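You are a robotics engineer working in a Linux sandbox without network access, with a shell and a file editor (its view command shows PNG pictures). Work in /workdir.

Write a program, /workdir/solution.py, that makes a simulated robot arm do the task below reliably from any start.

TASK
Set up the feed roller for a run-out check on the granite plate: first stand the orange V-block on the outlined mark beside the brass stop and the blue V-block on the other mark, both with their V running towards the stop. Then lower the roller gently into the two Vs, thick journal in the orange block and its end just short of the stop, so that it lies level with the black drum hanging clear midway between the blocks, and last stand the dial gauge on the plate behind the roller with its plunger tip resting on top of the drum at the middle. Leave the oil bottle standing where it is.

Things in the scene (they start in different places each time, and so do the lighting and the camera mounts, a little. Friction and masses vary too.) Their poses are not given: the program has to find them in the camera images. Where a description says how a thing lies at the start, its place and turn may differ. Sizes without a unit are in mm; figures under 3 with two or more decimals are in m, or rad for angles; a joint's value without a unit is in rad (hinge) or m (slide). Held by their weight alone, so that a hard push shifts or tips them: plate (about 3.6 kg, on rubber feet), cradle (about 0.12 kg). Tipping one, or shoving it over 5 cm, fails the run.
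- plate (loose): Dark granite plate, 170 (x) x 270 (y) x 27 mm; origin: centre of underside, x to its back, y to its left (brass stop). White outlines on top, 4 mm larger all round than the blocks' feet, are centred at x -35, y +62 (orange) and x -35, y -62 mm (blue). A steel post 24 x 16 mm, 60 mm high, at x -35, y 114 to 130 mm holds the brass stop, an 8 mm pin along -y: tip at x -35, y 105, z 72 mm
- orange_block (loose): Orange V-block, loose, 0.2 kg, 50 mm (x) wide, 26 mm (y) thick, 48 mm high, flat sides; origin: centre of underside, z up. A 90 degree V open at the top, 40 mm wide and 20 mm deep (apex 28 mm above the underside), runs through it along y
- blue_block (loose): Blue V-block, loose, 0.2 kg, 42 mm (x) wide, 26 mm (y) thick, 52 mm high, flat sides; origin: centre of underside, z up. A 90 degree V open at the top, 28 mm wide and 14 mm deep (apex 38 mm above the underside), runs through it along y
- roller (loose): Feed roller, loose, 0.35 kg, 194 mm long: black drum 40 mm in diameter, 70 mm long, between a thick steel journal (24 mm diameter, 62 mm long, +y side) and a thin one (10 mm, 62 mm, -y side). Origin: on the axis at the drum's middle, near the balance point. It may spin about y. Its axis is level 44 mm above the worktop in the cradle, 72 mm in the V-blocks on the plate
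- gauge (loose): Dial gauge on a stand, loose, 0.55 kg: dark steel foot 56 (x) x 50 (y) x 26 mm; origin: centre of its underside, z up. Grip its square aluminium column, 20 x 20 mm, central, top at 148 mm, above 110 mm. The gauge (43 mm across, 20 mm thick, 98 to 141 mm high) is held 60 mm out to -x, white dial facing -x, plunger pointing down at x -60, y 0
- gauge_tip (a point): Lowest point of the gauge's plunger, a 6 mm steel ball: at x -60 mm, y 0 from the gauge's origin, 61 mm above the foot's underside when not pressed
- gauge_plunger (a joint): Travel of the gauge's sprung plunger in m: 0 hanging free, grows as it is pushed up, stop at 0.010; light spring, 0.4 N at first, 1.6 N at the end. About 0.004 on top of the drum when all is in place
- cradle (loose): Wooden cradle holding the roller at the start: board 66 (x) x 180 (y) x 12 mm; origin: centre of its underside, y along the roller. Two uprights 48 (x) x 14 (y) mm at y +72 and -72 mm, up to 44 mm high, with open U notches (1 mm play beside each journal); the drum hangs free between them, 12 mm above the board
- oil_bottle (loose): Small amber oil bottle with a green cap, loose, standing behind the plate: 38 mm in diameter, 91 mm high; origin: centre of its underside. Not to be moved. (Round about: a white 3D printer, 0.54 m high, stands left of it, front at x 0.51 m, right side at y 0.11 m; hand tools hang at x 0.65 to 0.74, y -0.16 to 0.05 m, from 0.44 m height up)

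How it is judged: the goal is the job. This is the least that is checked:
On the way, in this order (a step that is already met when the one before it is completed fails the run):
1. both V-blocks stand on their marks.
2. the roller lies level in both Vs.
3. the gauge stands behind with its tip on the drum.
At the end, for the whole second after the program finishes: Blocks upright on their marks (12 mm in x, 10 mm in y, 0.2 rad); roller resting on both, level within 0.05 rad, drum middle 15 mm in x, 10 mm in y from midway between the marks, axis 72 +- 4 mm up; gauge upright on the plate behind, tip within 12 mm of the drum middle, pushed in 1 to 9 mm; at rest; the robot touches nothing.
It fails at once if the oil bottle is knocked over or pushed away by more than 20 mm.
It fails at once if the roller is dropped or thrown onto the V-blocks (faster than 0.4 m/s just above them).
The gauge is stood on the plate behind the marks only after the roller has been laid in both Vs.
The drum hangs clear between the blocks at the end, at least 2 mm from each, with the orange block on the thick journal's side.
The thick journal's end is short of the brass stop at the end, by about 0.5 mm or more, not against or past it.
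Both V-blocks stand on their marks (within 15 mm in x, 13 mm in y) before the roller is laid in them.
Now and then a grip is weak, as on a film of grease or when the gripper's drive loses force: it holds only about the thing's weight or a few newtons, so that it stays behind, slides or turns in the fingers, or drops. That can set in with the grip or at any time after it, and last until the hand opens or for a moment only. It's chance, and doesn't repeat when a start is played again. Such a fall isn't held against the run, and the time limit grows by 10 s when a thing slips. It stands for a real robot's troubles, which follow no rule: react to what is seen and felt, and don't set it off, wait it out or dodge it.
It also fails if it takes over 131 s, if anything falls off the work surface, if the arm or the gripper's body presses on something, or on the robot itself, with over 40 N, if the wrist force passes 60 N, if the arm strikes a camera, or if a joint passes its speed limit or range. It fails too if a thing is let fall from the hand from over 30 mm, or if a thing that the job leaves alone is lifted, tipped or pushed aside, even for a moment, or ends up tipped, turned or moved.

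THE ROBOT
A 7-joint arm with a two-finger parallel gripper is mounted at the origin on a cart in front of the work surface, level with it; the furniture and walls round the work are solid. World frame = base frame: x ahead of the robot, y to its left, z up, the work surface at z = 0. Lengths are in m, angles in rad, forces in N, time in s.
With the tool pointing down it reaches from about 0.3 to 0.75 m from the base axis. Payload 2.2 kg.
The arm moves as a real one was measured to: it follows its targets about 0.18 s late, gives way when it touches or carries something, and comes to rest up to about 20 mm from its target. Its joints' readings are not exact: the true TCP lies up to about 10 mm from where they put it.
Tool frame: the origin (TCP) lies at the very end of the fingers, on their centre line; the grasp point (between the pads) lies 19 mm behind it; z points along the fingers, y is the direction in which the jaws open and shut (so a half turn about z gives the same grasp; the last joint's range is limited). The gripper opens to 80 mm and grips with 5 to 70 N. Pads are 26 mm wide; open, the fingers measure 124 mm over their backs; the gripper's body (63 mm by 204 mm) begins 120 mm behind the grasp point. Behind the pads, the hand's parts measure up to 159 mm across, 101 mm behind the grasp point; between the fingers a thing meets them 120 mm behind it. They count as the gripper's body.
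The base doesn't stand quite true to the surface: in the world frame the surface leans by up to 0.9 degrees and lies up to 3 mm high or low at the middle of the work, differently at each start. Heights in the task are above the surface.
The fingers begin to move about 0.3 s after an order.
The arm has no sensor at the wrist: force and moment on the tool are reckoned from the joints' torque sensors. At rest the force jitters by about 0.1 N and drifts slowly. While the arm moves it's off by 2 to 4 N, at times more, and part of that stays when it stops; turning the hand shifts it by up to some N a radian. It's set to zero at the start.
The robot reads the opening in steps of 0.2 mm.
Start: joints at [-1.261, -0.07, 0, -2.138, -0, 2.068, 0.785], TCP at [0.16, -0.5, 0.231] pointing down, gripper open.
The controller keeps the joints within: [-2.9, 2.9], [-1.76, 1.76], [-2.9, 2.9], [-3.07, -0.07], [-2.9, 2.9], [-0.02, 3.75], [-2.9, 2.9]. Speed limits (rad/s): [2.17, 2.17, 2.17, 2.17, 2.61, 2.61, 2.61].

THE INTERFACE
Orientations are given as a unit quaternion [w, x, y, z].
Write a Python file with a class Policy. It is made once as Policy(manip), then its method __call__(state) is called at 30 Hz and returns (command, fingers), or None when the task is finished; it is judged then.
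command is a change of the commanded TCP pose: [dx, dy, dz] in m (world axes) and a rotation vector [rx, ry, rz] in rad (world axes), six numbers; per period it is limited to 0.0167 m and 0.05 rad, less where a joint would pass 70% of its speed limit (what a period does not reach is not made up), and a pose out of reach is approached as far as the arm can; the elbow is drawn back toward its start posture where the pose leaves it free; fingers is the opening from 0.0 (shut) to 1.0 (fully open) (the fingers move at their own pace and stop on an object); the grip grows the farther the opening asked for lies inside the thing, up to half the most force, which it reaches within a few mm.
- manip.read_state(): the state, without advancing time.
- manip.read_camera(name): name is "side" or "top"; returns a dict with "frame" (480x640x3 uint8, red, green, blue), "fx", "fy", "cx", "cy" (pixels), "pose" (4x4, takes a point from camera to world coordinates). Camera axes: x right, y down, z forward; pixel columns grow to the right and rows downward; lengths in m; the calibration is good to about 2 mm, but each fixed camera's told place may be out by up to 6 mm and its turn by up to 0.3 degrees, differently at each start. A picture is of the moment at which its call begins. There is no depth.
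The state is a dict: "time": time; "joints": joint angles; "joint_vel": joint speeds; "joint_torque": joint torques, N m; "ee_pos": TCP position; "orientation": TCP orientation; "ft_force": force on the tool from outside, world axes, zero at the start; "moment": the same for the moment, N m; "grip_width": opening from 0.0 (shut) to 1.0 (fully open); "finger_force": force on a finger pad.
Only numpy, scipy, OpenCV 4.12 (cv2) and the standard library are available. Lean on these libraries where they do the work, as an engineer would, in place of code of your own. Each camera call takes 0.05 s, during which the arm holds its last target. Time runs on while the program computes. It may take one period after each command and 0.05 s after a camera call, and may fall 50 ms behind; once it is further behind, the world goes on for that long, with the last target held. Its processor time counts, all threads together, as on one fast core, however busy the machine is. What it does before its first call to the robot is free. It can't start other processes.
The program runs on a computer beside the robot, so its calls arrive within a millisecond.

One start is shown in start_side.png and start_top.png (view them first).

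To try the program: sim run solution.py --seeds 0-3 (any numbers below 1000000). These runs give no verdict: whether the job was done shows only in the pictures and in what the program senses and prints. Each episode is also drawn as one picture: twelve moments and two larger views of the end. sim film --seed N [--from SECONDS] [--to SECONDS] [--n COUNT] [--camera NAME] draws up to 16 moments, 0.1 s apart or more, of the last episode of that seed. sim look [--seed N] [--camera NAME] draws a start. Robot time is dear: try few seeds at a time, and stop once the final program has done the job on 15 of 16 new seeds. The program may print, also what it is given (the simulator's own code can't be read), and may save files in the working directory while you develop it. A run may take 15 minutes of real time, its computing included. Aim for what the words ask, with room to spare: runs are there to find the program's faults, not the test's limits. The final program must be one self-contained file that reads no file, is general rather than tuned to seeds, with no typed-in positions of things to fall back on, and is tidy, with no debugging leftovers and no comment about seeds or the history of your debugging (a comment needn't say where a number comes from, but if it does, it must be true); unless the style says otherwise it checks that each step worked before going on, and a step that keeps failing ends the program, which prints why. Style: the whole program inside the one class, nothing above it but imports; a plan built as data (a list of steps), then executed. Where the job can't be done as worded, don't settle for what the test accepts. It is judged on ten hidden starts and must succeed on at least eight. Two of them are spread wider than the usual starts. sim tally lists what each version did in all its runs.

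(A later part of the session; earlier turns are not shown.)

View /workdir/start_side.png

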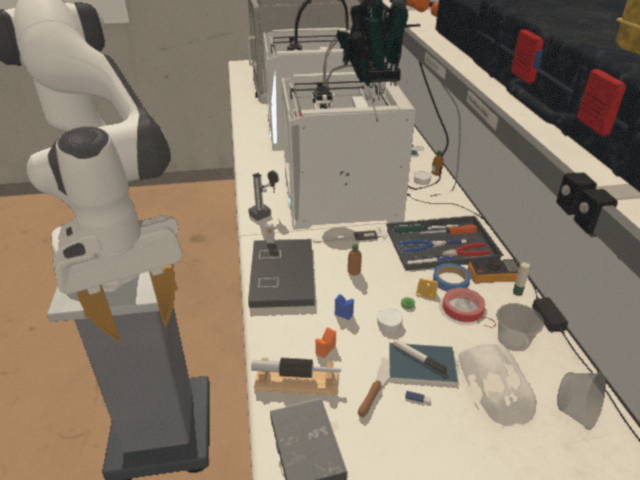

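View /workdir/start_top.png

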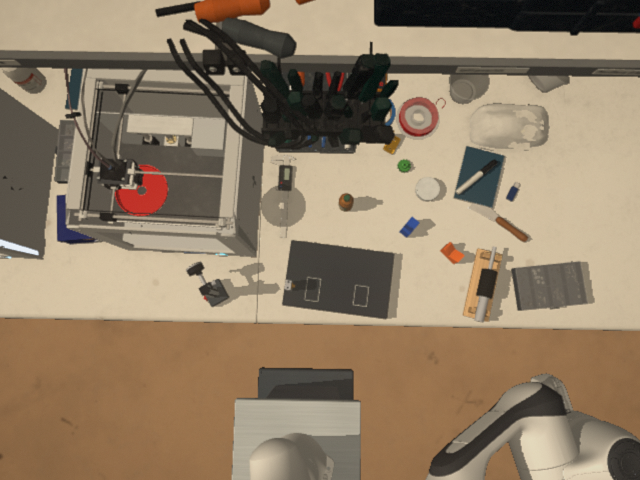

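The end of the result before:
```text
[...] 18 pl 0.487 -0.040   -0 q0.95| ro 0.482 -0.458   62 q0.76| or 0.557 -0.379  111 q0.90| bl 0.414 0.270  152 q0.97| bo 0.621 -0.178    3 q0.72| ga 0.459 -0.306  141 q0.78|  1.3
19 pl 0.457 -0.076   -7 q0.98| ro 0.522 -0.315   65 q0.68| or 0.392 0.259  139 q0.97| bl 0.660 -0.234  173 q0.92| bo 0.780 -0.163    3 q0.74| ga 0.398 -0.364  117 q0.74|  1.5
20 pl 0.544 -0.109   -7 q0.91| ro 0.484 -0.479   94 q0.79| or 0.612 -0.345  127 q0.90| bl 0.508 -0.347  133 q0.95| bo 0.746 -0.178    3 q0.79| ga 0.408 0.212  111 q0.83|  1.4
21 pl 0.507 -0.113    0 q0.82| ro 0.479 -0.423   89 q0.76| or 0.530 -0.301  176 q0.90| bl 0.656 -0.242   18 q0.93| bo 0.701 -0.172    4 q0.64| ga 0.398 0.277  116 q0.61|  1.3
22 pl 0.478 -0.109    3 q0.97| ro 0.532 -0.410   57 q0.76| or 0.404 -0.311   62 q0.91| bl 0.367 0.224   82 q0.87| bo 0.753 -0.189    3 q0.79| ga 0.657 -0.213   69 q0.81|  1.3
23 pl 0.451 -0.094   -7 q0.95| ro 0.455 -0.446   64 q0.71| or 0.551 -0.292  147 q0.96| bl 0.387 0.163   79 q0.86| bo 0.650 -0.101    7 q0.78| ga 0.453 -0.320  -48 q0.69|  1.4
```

View /workdir/m.png

View /workdir/a.png

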